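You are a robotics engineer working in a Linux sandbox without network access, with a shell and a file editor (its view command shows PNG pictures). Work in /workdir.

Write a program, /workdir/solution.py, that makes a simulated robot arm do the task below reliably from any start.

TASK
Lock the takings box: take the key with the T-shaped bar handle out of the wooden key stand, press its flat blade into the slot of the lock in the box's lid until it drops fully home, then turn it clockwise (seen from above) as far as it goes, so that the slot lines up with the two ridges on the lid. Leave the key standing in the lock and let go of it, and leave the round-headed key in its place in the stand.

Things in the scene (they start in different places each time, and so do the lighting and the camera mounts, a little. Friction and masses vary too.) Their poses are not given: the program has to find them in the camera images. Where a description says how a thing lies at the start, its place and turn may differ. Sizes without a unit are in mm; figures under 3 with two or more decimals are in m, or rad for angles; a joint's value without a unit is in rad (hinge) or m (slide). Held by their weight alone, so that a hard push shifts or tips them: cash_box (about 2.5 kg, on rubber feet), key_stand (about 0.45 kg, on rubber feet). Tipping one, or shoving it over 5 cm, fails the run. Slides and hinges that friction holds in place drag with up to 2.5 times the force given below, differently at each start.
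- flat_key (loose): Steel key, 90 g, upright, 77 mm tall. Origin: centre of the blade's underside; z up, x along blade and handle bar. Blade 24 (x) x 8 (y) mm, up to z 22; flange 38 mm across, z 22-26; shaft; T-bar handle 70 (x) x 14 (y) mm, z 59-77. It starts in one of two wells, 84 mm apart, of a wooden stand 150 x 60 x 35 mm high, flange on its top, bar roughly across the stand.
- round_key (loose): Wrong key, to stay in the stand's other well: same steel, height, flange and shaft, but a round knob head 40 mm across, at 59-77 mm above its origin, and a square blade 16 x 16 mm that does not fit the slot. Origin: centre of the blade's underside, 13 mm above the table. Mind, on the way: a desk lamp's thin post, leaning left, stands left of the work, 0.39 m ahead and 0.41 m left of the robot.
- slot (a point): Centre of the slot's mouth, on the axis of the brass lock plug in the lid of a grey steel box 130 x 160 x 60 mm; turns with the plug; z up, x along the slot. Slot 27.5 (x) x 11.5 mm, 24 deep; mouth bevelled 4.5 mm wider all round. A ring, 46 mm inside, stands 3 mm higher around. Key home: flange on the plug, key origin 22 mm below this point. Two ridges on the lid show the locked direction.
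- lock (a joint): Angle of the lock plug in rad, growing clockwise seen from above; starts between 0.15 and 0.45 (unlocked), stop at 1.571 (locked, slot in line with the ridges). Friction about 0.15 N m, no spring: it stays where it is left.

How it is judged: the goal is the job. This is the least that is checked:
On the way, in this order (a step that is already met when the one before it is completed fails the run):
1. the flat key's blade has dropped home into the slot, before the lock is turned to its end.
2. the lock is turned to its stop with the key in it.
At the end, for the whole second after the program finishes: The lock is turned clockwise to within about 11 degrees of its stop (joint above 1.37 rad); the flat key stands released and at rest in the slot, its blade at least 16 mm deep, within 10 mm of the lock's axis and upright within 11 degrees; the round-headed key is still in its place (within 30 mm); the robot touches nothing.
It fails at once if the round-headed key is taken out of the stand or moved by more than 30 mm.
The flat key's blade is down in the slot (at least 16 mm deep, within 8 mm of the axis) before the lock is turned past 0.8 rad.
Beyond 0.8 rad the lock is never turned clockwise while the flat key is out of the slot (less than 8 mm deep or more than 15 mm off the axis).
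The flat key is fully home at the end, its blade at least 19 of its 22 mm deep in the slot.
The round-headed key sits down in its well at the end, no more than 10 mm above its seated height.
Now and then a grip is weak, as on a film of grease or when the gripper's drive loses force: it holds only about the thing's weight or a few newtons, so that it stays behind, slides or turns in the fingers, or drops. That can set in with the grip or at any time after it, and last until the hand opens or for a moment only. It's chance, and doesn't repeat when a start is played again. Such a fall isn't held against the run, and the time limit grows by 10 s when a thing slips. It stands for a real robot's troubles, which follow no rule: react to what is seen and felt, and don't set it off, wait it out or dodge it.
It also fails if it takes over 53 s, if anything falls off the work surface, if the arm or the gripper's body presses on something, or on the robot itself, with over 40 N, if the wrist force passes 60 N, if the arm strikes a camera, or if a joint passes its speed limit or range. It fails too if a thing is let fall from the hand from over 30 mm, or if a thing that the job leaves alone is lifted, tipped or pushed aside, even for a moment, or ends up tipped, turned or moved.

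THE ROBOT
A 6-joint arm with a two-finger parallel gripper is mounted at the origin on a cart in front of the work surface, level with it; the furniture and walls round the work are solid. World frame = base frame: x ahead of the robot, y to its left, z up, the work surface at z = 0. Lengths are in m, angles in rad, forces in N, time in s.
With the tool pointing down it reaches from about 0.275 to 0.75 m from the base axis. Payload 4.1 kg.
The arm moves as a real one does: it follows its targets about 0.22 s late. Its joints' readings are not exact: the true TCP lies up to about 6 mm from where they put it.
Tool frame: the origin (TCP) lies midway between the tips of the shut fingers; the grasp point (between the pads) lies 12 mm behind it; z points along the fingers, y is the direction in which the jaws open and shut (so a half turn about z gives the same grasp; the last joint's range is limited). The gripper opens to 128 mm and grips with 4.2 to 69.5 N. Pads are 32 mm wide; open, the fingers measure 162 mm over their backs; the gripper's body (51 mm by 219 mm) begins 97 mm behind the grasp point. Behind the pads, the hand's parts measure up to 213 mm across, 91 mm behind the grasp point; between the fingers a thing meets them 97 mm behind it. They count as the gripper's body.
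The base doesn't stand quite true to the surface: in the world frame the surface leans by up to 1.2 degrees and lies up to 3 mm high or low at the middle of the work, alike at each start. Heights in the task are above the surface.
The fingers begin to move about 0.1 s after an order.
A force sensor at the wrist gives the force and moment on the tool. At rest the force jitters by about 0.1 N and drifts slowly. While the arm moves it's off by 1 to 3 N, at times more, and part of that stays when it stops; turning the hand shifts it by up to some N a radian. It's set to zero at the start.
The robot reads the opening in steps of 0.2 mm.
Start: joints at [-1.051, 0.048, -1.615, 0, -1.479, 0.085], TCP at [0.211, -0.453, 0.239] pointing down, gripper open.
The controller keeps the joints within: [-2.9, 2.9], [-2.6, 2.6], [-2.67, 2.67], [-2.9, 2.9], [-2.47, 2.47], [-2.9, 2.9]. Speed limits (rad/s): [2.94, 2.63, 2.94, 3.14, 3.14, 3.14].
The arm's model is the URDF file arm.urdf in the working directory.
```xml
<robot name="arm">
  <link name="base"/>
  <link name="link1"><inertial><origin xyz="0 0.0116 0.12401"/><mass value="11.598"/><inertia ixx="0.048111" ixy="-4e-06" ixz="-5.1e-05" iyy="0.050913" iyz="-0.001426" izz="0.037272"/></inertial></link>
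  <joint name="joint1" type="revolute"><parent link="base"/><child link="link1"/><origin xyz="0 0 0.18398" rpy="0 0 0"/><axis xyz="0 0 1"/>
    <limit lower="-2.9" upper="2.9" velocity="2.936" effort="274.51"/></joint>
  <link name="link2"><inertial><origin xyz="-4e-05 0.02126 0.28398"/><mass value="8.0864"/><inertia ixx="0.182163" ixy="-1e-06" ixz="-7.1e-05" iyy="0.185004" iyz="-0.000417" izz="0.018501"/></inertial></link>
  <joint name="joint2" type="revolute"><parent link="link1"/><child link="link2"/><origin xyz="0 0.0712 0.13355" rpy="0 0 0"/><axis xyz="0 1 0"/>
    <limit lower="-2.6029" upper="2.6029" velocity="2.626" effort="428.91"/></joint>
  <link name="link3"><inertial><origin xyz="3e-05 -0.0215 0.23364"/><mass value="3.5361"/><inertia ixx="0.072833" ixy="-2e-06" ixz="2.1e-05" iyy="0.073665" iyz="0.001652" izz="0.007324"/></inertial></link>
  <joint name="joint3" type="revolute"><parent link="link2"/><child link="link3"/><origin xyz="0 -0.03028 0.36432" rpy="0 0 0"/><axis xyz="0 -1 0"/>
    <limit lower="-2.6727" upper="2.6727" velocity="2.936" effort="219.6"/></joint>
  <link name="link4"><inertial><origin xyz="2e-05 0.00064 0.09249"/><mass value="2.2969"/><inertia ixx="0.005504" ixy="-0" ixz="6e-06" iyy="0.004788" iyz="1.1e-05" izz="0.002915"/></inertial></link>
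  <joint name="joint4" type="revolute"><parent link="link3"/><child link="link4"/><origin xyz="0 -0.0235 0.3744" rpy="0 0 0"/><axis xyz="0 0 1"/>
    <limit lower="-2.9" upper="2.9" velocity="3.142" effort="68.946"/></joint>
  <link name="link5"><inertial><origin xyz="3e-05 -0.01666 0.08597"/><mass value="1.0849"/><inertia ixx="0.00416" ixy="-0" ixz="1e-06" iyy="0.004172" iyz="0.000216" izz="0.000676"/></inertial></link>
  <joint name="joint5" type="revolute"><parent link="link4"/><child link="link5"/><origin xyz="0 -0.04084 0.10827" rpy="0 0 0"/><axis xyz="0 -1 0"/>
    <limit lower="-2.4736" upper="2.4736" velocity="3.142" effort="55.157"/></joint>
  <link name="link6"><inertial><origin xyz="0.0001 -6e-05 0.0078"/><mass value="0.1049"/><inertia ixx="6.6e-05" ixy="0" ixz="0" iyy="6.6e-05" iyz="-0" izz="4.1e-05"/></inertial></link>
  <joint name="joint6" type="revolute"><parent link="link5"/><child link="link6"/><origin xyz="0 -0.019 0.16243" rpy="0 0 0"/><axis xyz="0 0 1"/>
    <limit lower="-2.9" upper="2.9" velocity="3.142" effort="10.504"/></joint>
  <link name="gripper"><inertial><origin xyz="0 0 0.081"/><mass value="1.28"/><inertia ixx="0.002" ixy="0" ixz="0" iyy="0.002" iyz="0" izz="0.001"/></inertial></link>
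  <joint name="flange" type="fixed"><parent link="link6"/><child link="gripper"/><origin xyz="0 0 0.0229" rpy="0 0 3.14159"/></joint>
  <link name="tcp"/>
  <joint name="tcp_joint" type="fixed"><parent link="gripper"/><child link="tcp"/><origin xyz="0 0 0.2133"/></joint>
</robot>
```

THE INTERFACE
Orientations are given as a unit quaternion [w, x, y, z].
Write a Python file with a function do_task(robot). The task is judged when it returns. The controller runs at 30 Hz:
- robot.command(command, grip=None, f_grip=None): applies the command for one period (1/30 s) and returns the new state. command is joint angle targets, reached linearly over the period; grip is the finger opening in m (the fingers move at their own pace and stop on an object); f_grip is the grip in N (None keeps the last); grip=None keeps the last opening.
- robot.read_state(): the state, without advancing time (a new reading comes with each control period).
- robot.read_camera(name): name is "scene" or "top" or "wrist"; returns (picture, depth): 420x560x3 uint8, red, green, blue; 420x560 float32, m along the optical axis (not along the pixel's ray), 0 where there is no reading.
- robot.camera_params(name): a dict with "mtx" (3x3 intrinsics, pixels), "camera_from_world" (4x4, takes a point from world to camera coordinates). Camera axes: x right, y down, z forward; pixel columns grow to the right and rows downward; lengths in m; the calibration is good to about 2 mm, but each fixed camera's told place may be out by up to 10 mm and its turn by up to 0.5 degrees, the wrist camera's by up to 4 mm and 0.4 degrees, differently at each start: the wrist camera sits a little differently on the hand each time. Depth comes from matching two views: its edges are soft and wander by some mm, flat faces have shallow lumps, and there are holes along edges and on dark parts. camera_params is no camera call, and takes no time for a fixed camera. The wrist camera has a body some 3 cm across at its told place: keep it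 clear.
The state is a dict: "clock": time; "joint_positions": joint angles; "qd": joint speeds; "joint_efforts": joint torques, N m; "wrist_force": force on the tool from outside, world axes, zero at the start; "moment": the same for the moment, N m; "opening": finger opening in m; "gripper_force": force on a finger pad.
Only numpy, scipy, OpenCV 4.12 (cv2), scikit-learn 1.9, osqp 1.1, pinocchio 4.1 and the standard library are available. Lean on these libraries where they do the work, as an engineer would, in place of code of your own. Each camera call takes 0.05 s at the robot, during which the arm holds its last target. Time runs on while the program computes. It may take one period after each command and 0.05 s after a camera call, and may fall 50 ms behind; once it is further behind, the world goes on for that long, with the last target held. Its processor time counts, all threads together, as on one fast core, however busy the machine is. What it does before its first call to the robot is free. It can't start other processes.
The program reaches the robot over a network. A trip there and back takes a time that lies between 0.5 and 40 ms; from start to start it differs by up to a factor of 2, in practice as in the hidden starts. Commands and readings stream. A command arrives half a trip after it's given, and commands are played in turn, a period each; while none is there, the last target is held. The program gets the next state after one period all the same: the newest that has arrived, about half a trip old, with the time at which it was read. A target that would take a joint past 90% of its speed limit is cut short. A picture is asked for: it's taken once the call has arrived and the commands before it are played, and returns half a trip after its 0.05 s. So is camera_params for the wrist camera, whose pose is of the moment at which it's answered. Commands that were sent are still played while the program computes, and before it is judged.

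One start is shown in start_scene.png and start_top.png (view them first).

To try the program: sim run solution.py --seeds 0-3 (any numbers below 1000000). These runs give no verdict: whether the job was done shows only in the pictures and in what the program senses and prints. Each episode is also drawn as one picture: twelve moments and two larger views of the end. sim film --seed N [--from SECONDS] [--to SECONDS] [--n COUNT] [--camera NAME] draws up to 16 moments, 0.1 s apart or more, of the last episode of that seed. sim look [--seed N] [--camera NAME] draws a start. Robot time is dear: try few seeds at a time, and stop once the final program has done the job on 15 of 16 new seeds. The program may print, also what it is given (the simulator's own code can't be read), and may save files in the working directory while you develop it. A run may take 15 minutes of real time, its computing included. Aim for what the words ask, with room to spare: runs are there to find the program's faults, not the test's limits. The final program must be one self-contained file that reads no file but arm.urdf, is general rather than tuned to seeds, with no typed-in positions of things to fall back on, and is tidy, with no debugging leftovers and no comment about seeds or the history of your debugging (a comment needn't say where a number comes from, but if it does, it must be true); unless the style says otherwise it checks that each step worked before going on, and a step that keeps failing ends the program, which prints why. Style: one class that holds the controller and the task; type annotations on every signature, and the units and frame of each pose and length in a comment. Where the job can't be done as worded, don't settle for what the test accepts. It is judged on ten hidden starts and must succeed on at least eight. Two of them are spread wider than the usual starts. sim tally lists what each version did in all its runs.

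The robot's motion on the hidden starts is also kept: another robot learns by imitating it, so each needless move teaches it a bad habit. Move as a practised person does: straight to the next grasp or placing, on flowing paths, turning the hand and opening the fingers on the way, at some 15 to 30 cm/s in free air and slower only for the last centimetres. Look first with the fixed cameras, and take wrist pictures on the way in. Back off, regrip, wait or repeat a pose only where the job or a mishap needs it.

View /workdir/start_scene.png

View /workdir/start_top.png

```bash
cd /workdir; ls -la; cat arm.urdf | head -60; sim --help; which python python3; nproc
```

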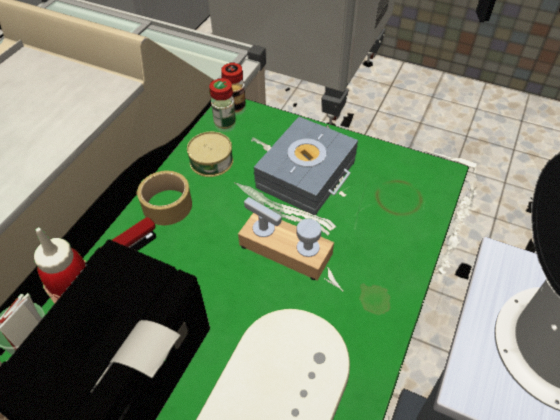

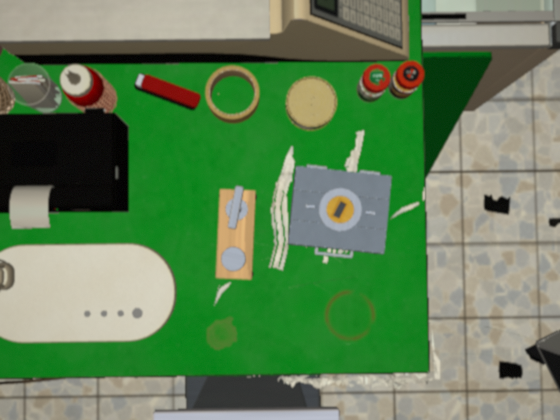

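```text
total 680
drwxr-xr-x  3 agent agent   4096 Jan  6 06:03 .
drwxr-xr-x 23 root  root    4096 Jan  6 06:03 ..
-rw-r--r--  1 agent agent   3057 Jan  1  1970 arm.urdf
drwxr-xr-x  2 agent agent   4096 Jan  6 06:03 pics
-rw-r--r--  1 agent agent 387495 Jan  1  1970 start_scene.png
-rw-r--r--  1 agent agent 288070 Jan  1  1970 start_top.png
<robot name="arm">
  <link name="base"/>
  <link name="link1"><inertial><origin xyz="0 0.0116 0.12401"/><mass value="11.598"/><inertia ixx="0.048111" ixy="-4e-06" ixz="-5.1e-05" iyy="0.050913" iyz="-0.001426" izz="0.037272"/></inertial></link>
  <joint name="joint1" type="revolute"><parent link="base"/><child link="link1"/><origin xyz="0 0 0.18398" rpy="0 0 0"/><axis xyz="0 0 1"/>
    <limit lower="-2.9" upper="2.9" velocity="2.936" effort="274.51"/></joint>
  <link name="link2"><inertial><origin xyz="-4e-05 0.02126 0.28398"/><mass value="8.0864"/><inertia ixx="0.182163" ixy="-1e-06" ixz="-7.1e-05" iyy="0.185004" iyz="-0.000417" izz="0.018501"/></inertial></link>
  <joint name="joint2" type="revolute"><parent link="link1"/><child link="link2"/><origin xyz="0 0.0712 0.13355" rpy="0 0 0"/><axis xyz="0 1 0"/>
    <limit lower="-2.6029" upper="2.6029" velocity="2.626" effort="428.91"/></joint>
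  <link name="link3"><inertial><origin xyz="3e-05 -0.0215 0.23364"/><mass value="3.5361"/><inertia ixx="0.072833" ixy="-2e-06" ixz="2.1e-05" iyy="0.073665" iyz="0.001652" izz="0.007324"/></inertial></link>
  <joint name="joint3" type="revolute"><parent link="link2"/><child link="link3"/><origin xyz="0 -0.03028 0.36432" rpy="0 0 0"/><axis xyz="0 -1 0"/>
    <limit lower="-2.6727" upper="2.6727" velocity="2.936" effort="219.6"/></joint>
  <link name="link4"><inertial><origin xyz="2e-05 0.00064 0.09249"/><mass value="2.2969"/><inertia ixx="0.005504" ixy="-0" ixz="6e-06" iyy="0.004788" iyz="1.1e-05" izz="0.002915"/></inertial></link>
  <joint name="joint4" type="revolute"><parent link="link3"/><child link="link4"/><origin xyz="0 -0.0235 0.3744" rpy="0 0 0"/><axis xyz="0 0 1"/>
    <limit lower="-2.9" upper="2.9" velocity="3.142" effort="68.946"/></joint>
  <link name="link5"><inertial><origin xyz="3e-05 -0.01666 0.08597"/><mass value="1.0849"/><inertia ixx="0.00416" ixy="-0" ixz="1e-06" iyy="0.004172" iyz="0.000216" izz="0.000676"/></inertial></link>
  <joint name="joint5" type="revolute"><parent link="link4"/><child link="link5"/><origin xyz="0 -0.04084 0.10827" rpy="0 0 0"/><axis xyz="0 -1 0"/>
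    <limit lower="-2.4736" upper="2.4736" velocity="3.142" effort="55.157"/></joint>
  <link name="link6"><inertial><origin xyz="0.0001 -6e-05 0.0078"/><mass value="0.1049"/><inertia ixx="6.6e-05" ixy="0" ixz="0" iyy="6.6e-05" iyz="-0" izz="4.1e-05"/></inertial></link>
  <joint name="joint6" type="revolute"><parent link="link5"/><child link="link6"/><origin xyz="0 -0.019 0.16243" rpy="0 0 0"/><axis xyz="0 0 1"/>
    <limit lower="-2.9" upper="2.9" velocity="3.142" effort="10.504"/></joint>
  <link name="gripper"><inertial><origin xyz="0 0 0.081"/><mass value="1.28"/><inertia ixx="0.002" ixy="0" ixz="0" iyy="0.002" iyz="0" izz="0.001"/></inertial></link>
  <joint name="flange" type="fixed"><parent link="link6"/><child link="gripper"/><origin xyz="0 0 0.0229" rpy="0 0 3.14159"/></joint>
  <link name="tcp"/>
  <joint name="tcp_joint" type="fixed"><parent link="gripper"/><child link="tcp"/><origin xyz="0 0 0.2133"/></joint>
</robot>usage: sim [-h] {run,look,film,tally} ...

positional arguments:
  {run,look,film,tally}

options:
  -h, --help            show this help message and exit
/bin/python
/bin/python3
4
```

```bash
cd /workdir; sim run --help; sim look --help; sim film --help; sim tally; ls pics; python -c "import cv2,pinocchio,sys;print(sys.version)"; python -c "import matplotlib"; for s in 1 2 3 4; do sim look --seed $s; done; ls pics
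```

```text
usage: sim run [-h] [--seeds SEEDS] [--film] program

positional arguments:
  program

options:
  -h, --help     show this help message and exit
  --seeds SEEDS
  --film
usage: sim look [-h] [--seed SEED] [--camera CAMERA]

options:
  -h, --help       show this help message and exit
  --seed SEED
  --camera CAMERA
usage: sim film [-h] [--seed SEED] [--from START] [--to STOP] [--n N]
                [--camera CAMERA]

options:
  -h, --help       show this help message and exit
  --seed SEED
  --from START
  --to STOP
  --n N
  --camera CAMERA
no runs yet
3.13.15 (main, Aug  5 2026, 12:25:43) [GCC 15.3.0]
picture: /workdir/pics/look_1.png
picture: /workdir/pics/look_2.png
picture: /workdir/pics/look_3.png
picture: /workdir/pics/look_4.png
look_1.png
look_2.png
look_3.png
look_4.png
Traceback (most recent call last):
  File "<string>", line 1, in <module>
    import matplotlib
ModuleNotFoundError: No module named 'matplotlib'
```

View /workdir/pics/look_1.png

View /workdir/pics/look_2.png

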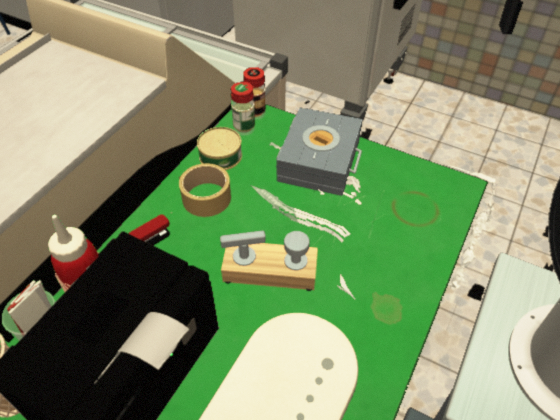

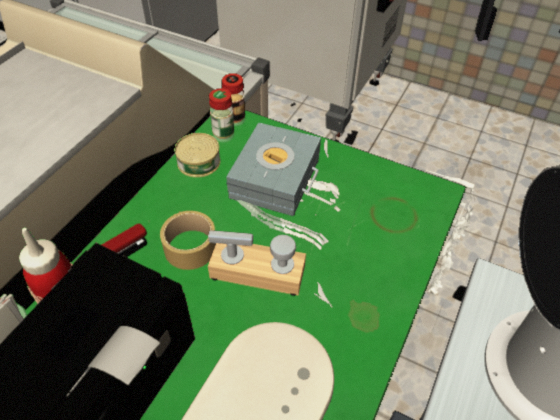

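```bash
cd /workdir; mkdir -p dev data; for s in $(seq 1 16); do sim look --seed $s --camera top >/dev/null; cp pics/look_$s*.png data/ ; done; ls pics data; sim look --seed 1 --camera wrist
cat > dev/cap.py <<'E'
import numpy as np, pickle, time
def do_task(robot):
    d={}
    s=robot.read_state(); print(s)
    for c in ("top","scene","wrist"):
        im,dp=robot.read_camera(c); p=robot.camera_params(c)
        d[c]=(im,dp,p); print(c,p, robot.read_state()["clock"])
    d["state"]=robot.read_state()
    pickle.dump(d,open(f"data/cap_{int(time.time()*1000)}.pkl","wb"))
E
sim run dev/cap.py --seeds 0; ls data
```

```text
data:
look_1.png
look_10.png
look_11.png
look_12.png
look_13.png
look_14.png
look_15.png
look_16.png
look_2.png
look_3.png
look_4.png
look_5.png
look_6.png
look_7.png
look_8.png
look_9.png

pics:
look_1.png
look_10.png
look_11.png
look_12.png
look_13.png
look_14.png
look_15.png
look_16.png
look_17.png
look_18.png
look_19.png
look_2.png
look_20.png
look_3.png
look_4.png
look_5.png
look_6.png
look_7.png
look_8.png
look_9.png
picture: /workdir/pics/look_21.png
seed 0: ran (1.51 s)
  peaks (forces smoothed over 0.04 s; joint_speed as a share of its limit): {'wrist_N': 0.03, 'joint_speed': 0.0}
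  printed:
    {'clock': 0.0, 'joint_positions': array([-1.05110348e+00,  4.81776511e-02, -1.61558181e+00,  9.71492978e-05,
           -1.47894809e+00,  8.48600158e-02]), 'qd': array([ 0.00081467, -0.00060831, -0.00188146, -0.00075943, -0.00163635,
            0.00021509]), 'joint_efforts': array([-6.88047394e-01, -3.62501313e+01,  3.03551010e+01, -1.49127903e+00,
            8.42356271e-02,  2.21586817e-03]), 'wrist_force': array([0., 0., 0.]), 'moment': array([-6.18961224e-05, -8.70898216e-04,  5.26815388e-04]), 'gripper_force': 0.0, 'opening': 0.12852}
    top {'mtx': array([[816.22779428,   0.        , 270.44018877],
           [  0.        , 816.22779428, 214.98142565],
           [  0.        ,   0.        ,   1.        ]]), 'camera_from_world': array([[-7.55244673e-05, -9.99885508e-01, -1.51316003e-02,
            -2.44289586e-02],
           [-9.96074650e-01,  1.41462560e-03, -8.85058818e-02,
             5.11001679e-01],
           [ 8.85171541e-02,  1.50655192e-02, -9.95960714e-01,
             1.34673791e+00],
           [ 0.00000000e+00,  0.00000000e+00,  0.00000000e+00,
             1.00000000e+00]])} 0.0583
    scene {'mtx': array([[532.6191611 ,   0.        , 276.79851067],
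           [  0.        , 532.6191611 , 198.83734942],
           [  0.        ,   0.        ,   1.        ]]), 'camera_from_world': array([[-0.90618547, -0.42147269, -0.03447698,  0.40403471],
           [-0.29782474,  0.69395993, -0.65553035,  0.22700629],
           [ 0.30021378, -0.58376398, -0.7543814 ,  0.77334649],
           [ 0.        ,  0.        ,  0.        ,  1.        ]])} 0.125
    wrist {'mtx': array([[333.89245388,   0.        , 276.35824916],
           [  0.        , 333.89245388, 203.8141689 ],
           [  0.        ,   0.        ,   1.        ]]), 'camera_from_world': array([[-0.90691642, -0.42130878, -0.00123003,  0.01145854],
           [-0.40845084,  0.8785149 ,  0.2477488 ,  0.45225841],
           [-0.10329815,  0.22518987, -0.96882352,  0.55956394],
           [ 0.        ,  0.        ,  0.        ,  1.        ]])} 0.2
1 run
cap_1799215562896.pkl
look_1.png
look_10.png
look_11.png
look_12.png
look_13.png
look_14.png
look_15.png
look_16.png
look_2.png
look_3.png
look_4.png
look_5.png
look_6.png
look_7.png
look_8.png
look_9.png
```

```bash
cd /workdir; rm data/look*; python -c "
import cv2,numpy as np
ims=[cv2.imread(f'pics/look_{i}.png') for i in range(5,21)]
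print(ims[0].shape)
ims=[i[40:400,60:480] for i in ims]
cv2.imwrite('dev/m.png',np.vstack([np.hstack(ims[r*4:r*4+4]) for r in range(4)]))
import pickle,glob
d=pickle.load(open(glob.glob('data/cap*')[0],'rb'))
rows=[]
for c in ('top','scene','wrist'):
    im,dp,p=d[c]; K=p['mtx'];T=np.linalg.inv(p['camera_from_world']);print(c,T[:3,3])
    v,u=np.mgrid[:420,:560]
    P=np.stack([(u-K[0,2])/K[0,0]*dp,(v-K[1,2])/K[1,1]*dp,dp],-1)@T[:3,:3].T+T[:3,3]
    z=cv2.applyColorMap(np.clip((P[...,2]+.02)/.14*255,0,255).astype('u1'),cv2.COLORMAP_TURBO);z[dp==0]=0
    rows.append(np.hstack([im[...,::-1],z]))
cv2.imwrite('dev/d.png',np.vstack(rows))
"
```

View /workdir/dev/m.png

View /workdir/dev/d.png

```text
(420, 560, 3)
top [ 0.38978457 -0.04543834  1.38615506]
scene [0.2015692  0.46420815 0.74613762]
wrist [ 0.25291919 -0.5184963   0.43008632]
```

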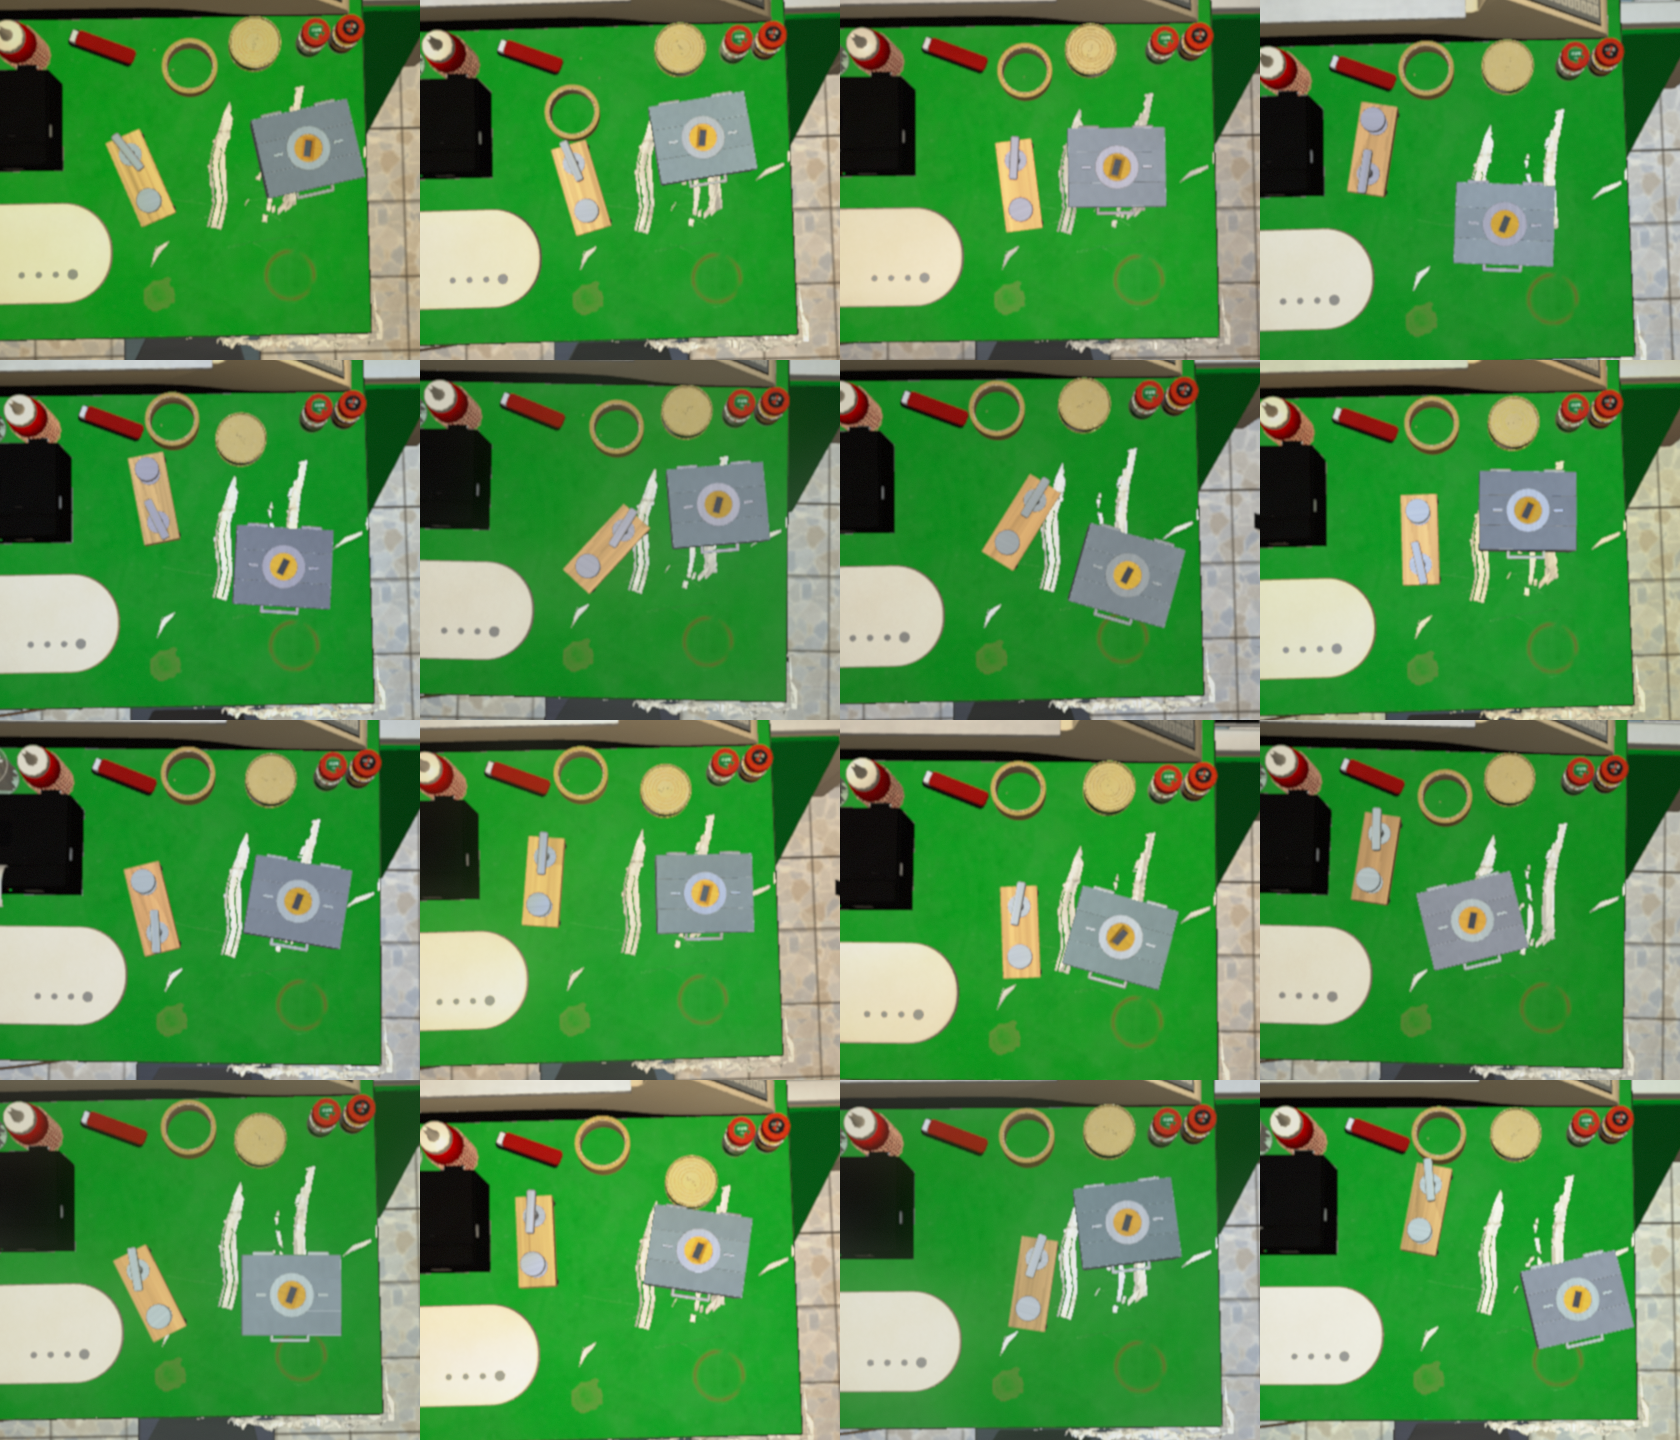

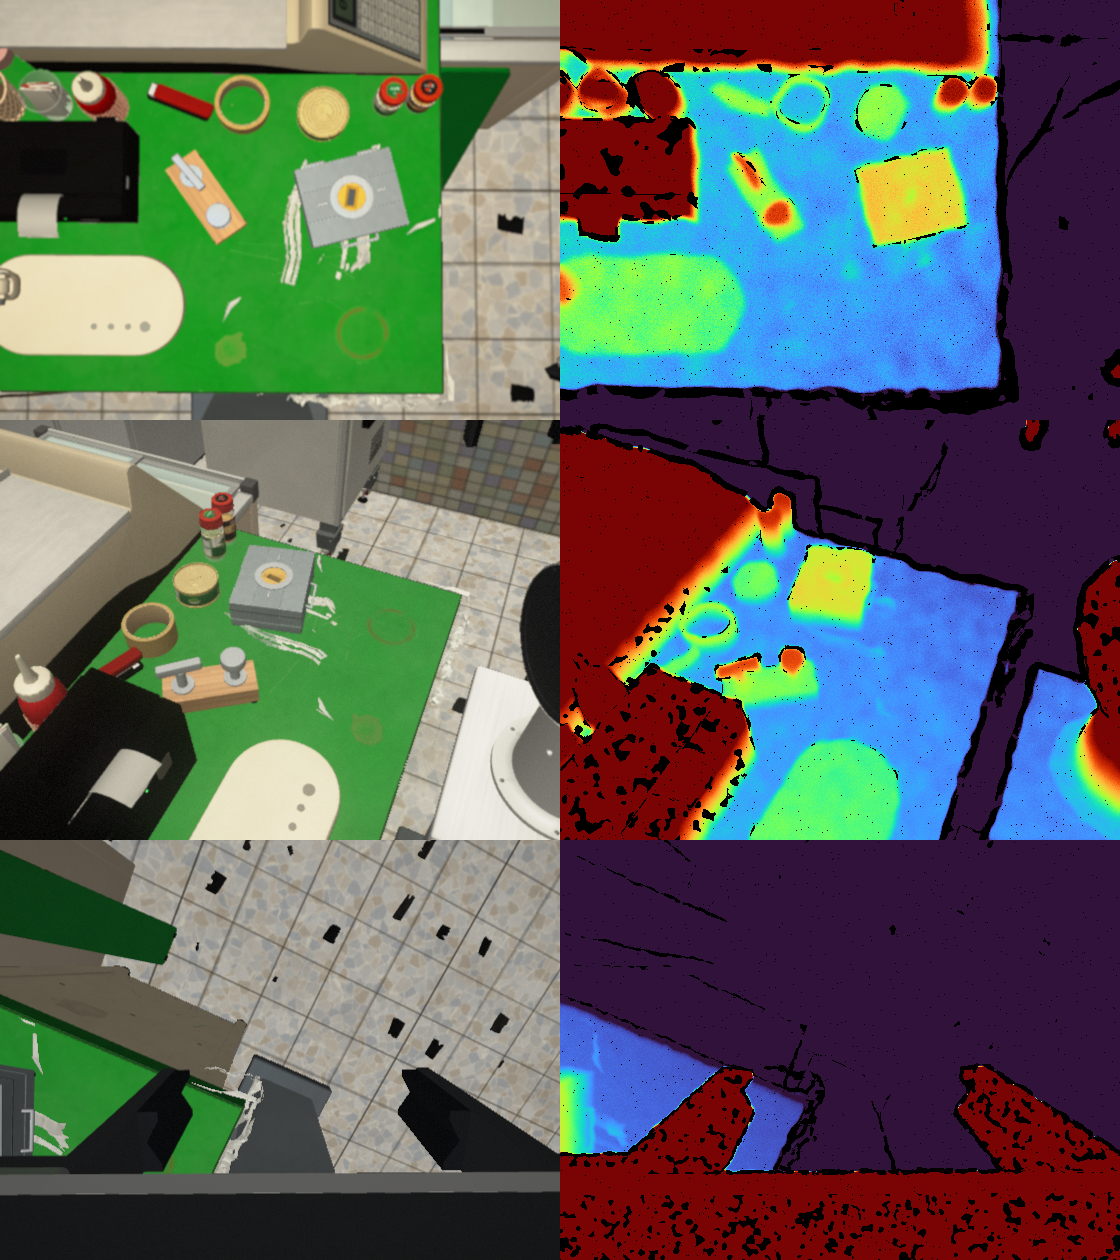

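```bash
cd /workdir; cat > dev/a.py <<'E'
import cv2,numpy as np,pickle,glob,pinocchio as pin
np.set_printoptions(precision=4,suppress=True,linewidth=220)
d=pickle.load(open(glob.glob('data/cap*')[0],'rb'))
m=pin.buildModelFromUrdf('arm.urdf');da=m.createData()
pin.framesForwardKinematics(m,da,d['state']['joint_positions']);T=da.oMf[m.getFrameId('tcp')].homogeneous
print(T);print(np.linalg.inv(T)@np.linalg.inv(d['wrist'][2]['camera_from_world']))
def cloud(c):
    im,dp,p=d[c]; K=p['mtx'];T=np.linalg.inv(p['camera_from_world'])
    v,u=np.mgrid[:420,:560]
    return np.stack([(u-K[0,2])/K[0,0]*dp,(v-K[1,2])/K[1,1]*dp,dp],-1)@T[:3,:3].T+T[:3,3],dp>0,im
for c in('top','scene'):
    P,ok,im=cloud(c)
    g=ok&(abs(P[...,2])<.025)&(P[...,0]>.28)&(P[...,0]<.7)&(abs(P[...,1])<.27)
    Q=P[g]
    for i in range(5):
        A=np.c_[Q[:,:2]-[.5,0],np.ones(len(Q))];w=np.linalg.lstsq(A,Q[:,2],rcond=None)[0];r=Q[:,2]-A@w;Q=Q[abs(r)<2.5*r.std()]
    print(c,w,r.std())
P,ok,im=cloud('top');Q=P[ok]
ys=np.arange(.44,-.4,-.03);print('    ',' '.join(f'{y*100:4.0f}' for y in ys))
for x in np.arange(.86,.2,-.03):
    print(f'{x:.2f}',' '.join(f"{(lambda z: np.percentile(z,97)*1000 if len(z) else -1)(Q[(abs(Q[:,0]-x)<.015)&(abs(Q[:,1]-y)<.015),2]):4.0f}" for y in ys))
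cv2.imwrite('dev/d.png',cv2.resize(im[130:270,150:430,::-1],None,fx=5,fy=5,interpolation=cv2.INTER_CUBIC))
E
python dev/a.py
```

View /workdir/dev/d.png

```text
[[ 0.4213 -0.9069 -0.0005  0.2104]
 [-0.9069 -0.4213  0.0011 -0.453 ]
 [-0.0012  0.     -1.      0.2379]
 [ 0.      0.      0.      1.    ]]
[[ 0.     -0.9691 -0.2466  0.0771]
 [ 1.      0.0004 -0.0012 -0.011 ]
 [ 0.0013 -0.2466  0.9691 -0.1922]
 [ 0.      0.      0.      1.    ]]
top [0.0139 0.0135 0.0112] 0.003702077516471532
scene [0.0118 0.0216 0.0074] 0.0020661275961172277
       44   41   38   35   32   29   26   23   20   17   14   11    8    5    2   -1   -4   -7  -10  -13  -16  -19  -22  -25  -28  -31  -34  -37  -40
0.86   -1   -1   -1   -1   -1   -1   -1   -1   -1   -1   -1   -1   -1   -1   -1   -1   -1   -1   -1   -1   -1   -1   -1  116   87   25  -52  -85  -84
0.83   -1   -1   -1   -1   -1   -1   -1   -1   -1   -1   -1   -1   -1   -1   -1   -1   -1   -1   -1   -1  204  195  166  123   93   27  -44  -99 -101
0.80   -1   -1   -1  249  245  245  243  243  245  247  242  239  239  240  244  240  240  279  289  278  245  200  166  126   93   26  -38 -109 -113
0.77   60   81  158  247  245  246  243  243  242  241  241  242  242  241  241  241  239  289  293  271  233  196  167  126   94   24  -44 -189 -229
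0.74   -1   93  219  245  243  245  242  242  239  240  240  241  241  239  239  236  236  274  284  258  219  185  151  116   89   67  -70 -222 -321
0.71   -1  137  138  155  157  147  211  200   25   49   52   50   49   52   19   48   22   47   52   50   38   99  118  116  119   75 -173 -219 -419
0.68   -1  136  140  143  150  111  206  204   31   19   45   51   51   50   33   44   17   52   52   48   37   90  115  103  112   15   -1   -1   -1
0.65   -1   97  178  178  170  170  168  170  118   22   20   20   20   51   52   46   15   50   48   45   16   15   17   15   12   13   -1   -1   -1
0.62   -1   -1  186  184  182  180  180  179  168   19   59   52   39   19   18   20   16   14   19   32   56   65   64   14   14   14   -1   -1   -1
0.59   -1   -1  181  180  180  179  179  179  176   20   75   99   60   18   19   19   17   67   73   72   69   72   71   24   15   13   -1   -1   -1
0.56   -1   -1  179  179  178  179  178  177  176   21   47  100   92   39   15   16   16   73   76   73   71   72   70   48   13   10   -1   -1   -1
0.53   -1   -1  177  195  197  196  178  175  174   18   19   51   90  100   34   13   14   68   76   73   73   73   71   60   11   11   -1   -1   -1
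0.50   28  101  174  204  207  206  178  173  173   17   20   35  102  103   49   17   19   50   75   71   75   74   72   63   18   10   -1   -1   -1
0.47   28   28   37  188  206  205   20   20   17   17   18   18   44   49   28   19   20   17   72   71   72   68   25   17   15    8   -1   -1   -1
0.44   28   47   49   47   47   47   46   49   44   41   28   18   15   18   17   17   20   20   15   20   23   26   12   14   12    8   -1   -1   -1
0.41   -1   95   75   49   49   50   48   49   45   47   43   17   14   14   13   15   23   24   14   17   15   16   14   10   13   11  -96 -200 -340
0.38   -1   96   90   46   48   46   46   46   45   49   42   34   14   16   15   13   15   17   14   13   12   11   11    8   10    9   -1 -320   -1
0.35   -1   65   48   47   48   46   47   47   46   45   43   34   15   18   15   16   14   16   14   11   12   12   11   11    7    4 -115   -1   -1
0.32   -1   46   48   48   48   45   47   49   47   43   41   16   13   13   16   13   13   12   11   10   11   14   12   12    7    3 -146 -240 -474
0.29   20   43   46   46   48   46   45   47   45   43   36   16   14   18   18   15   12   13   12    9   10   11   13   10    8   10   -1   -1  300
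0.26   19   24   21   19   21   20   17   18   23   18   15   17   14   13   13   14   10   10   14   13    9   11    9   10   11   11   -1   -1  290
0.23   17   22   20   19   19   18   16   15   18   16   14   16   14   14   12    9   11   12   11   13   10   12    9    9   10    6 -119   -1   -1
```

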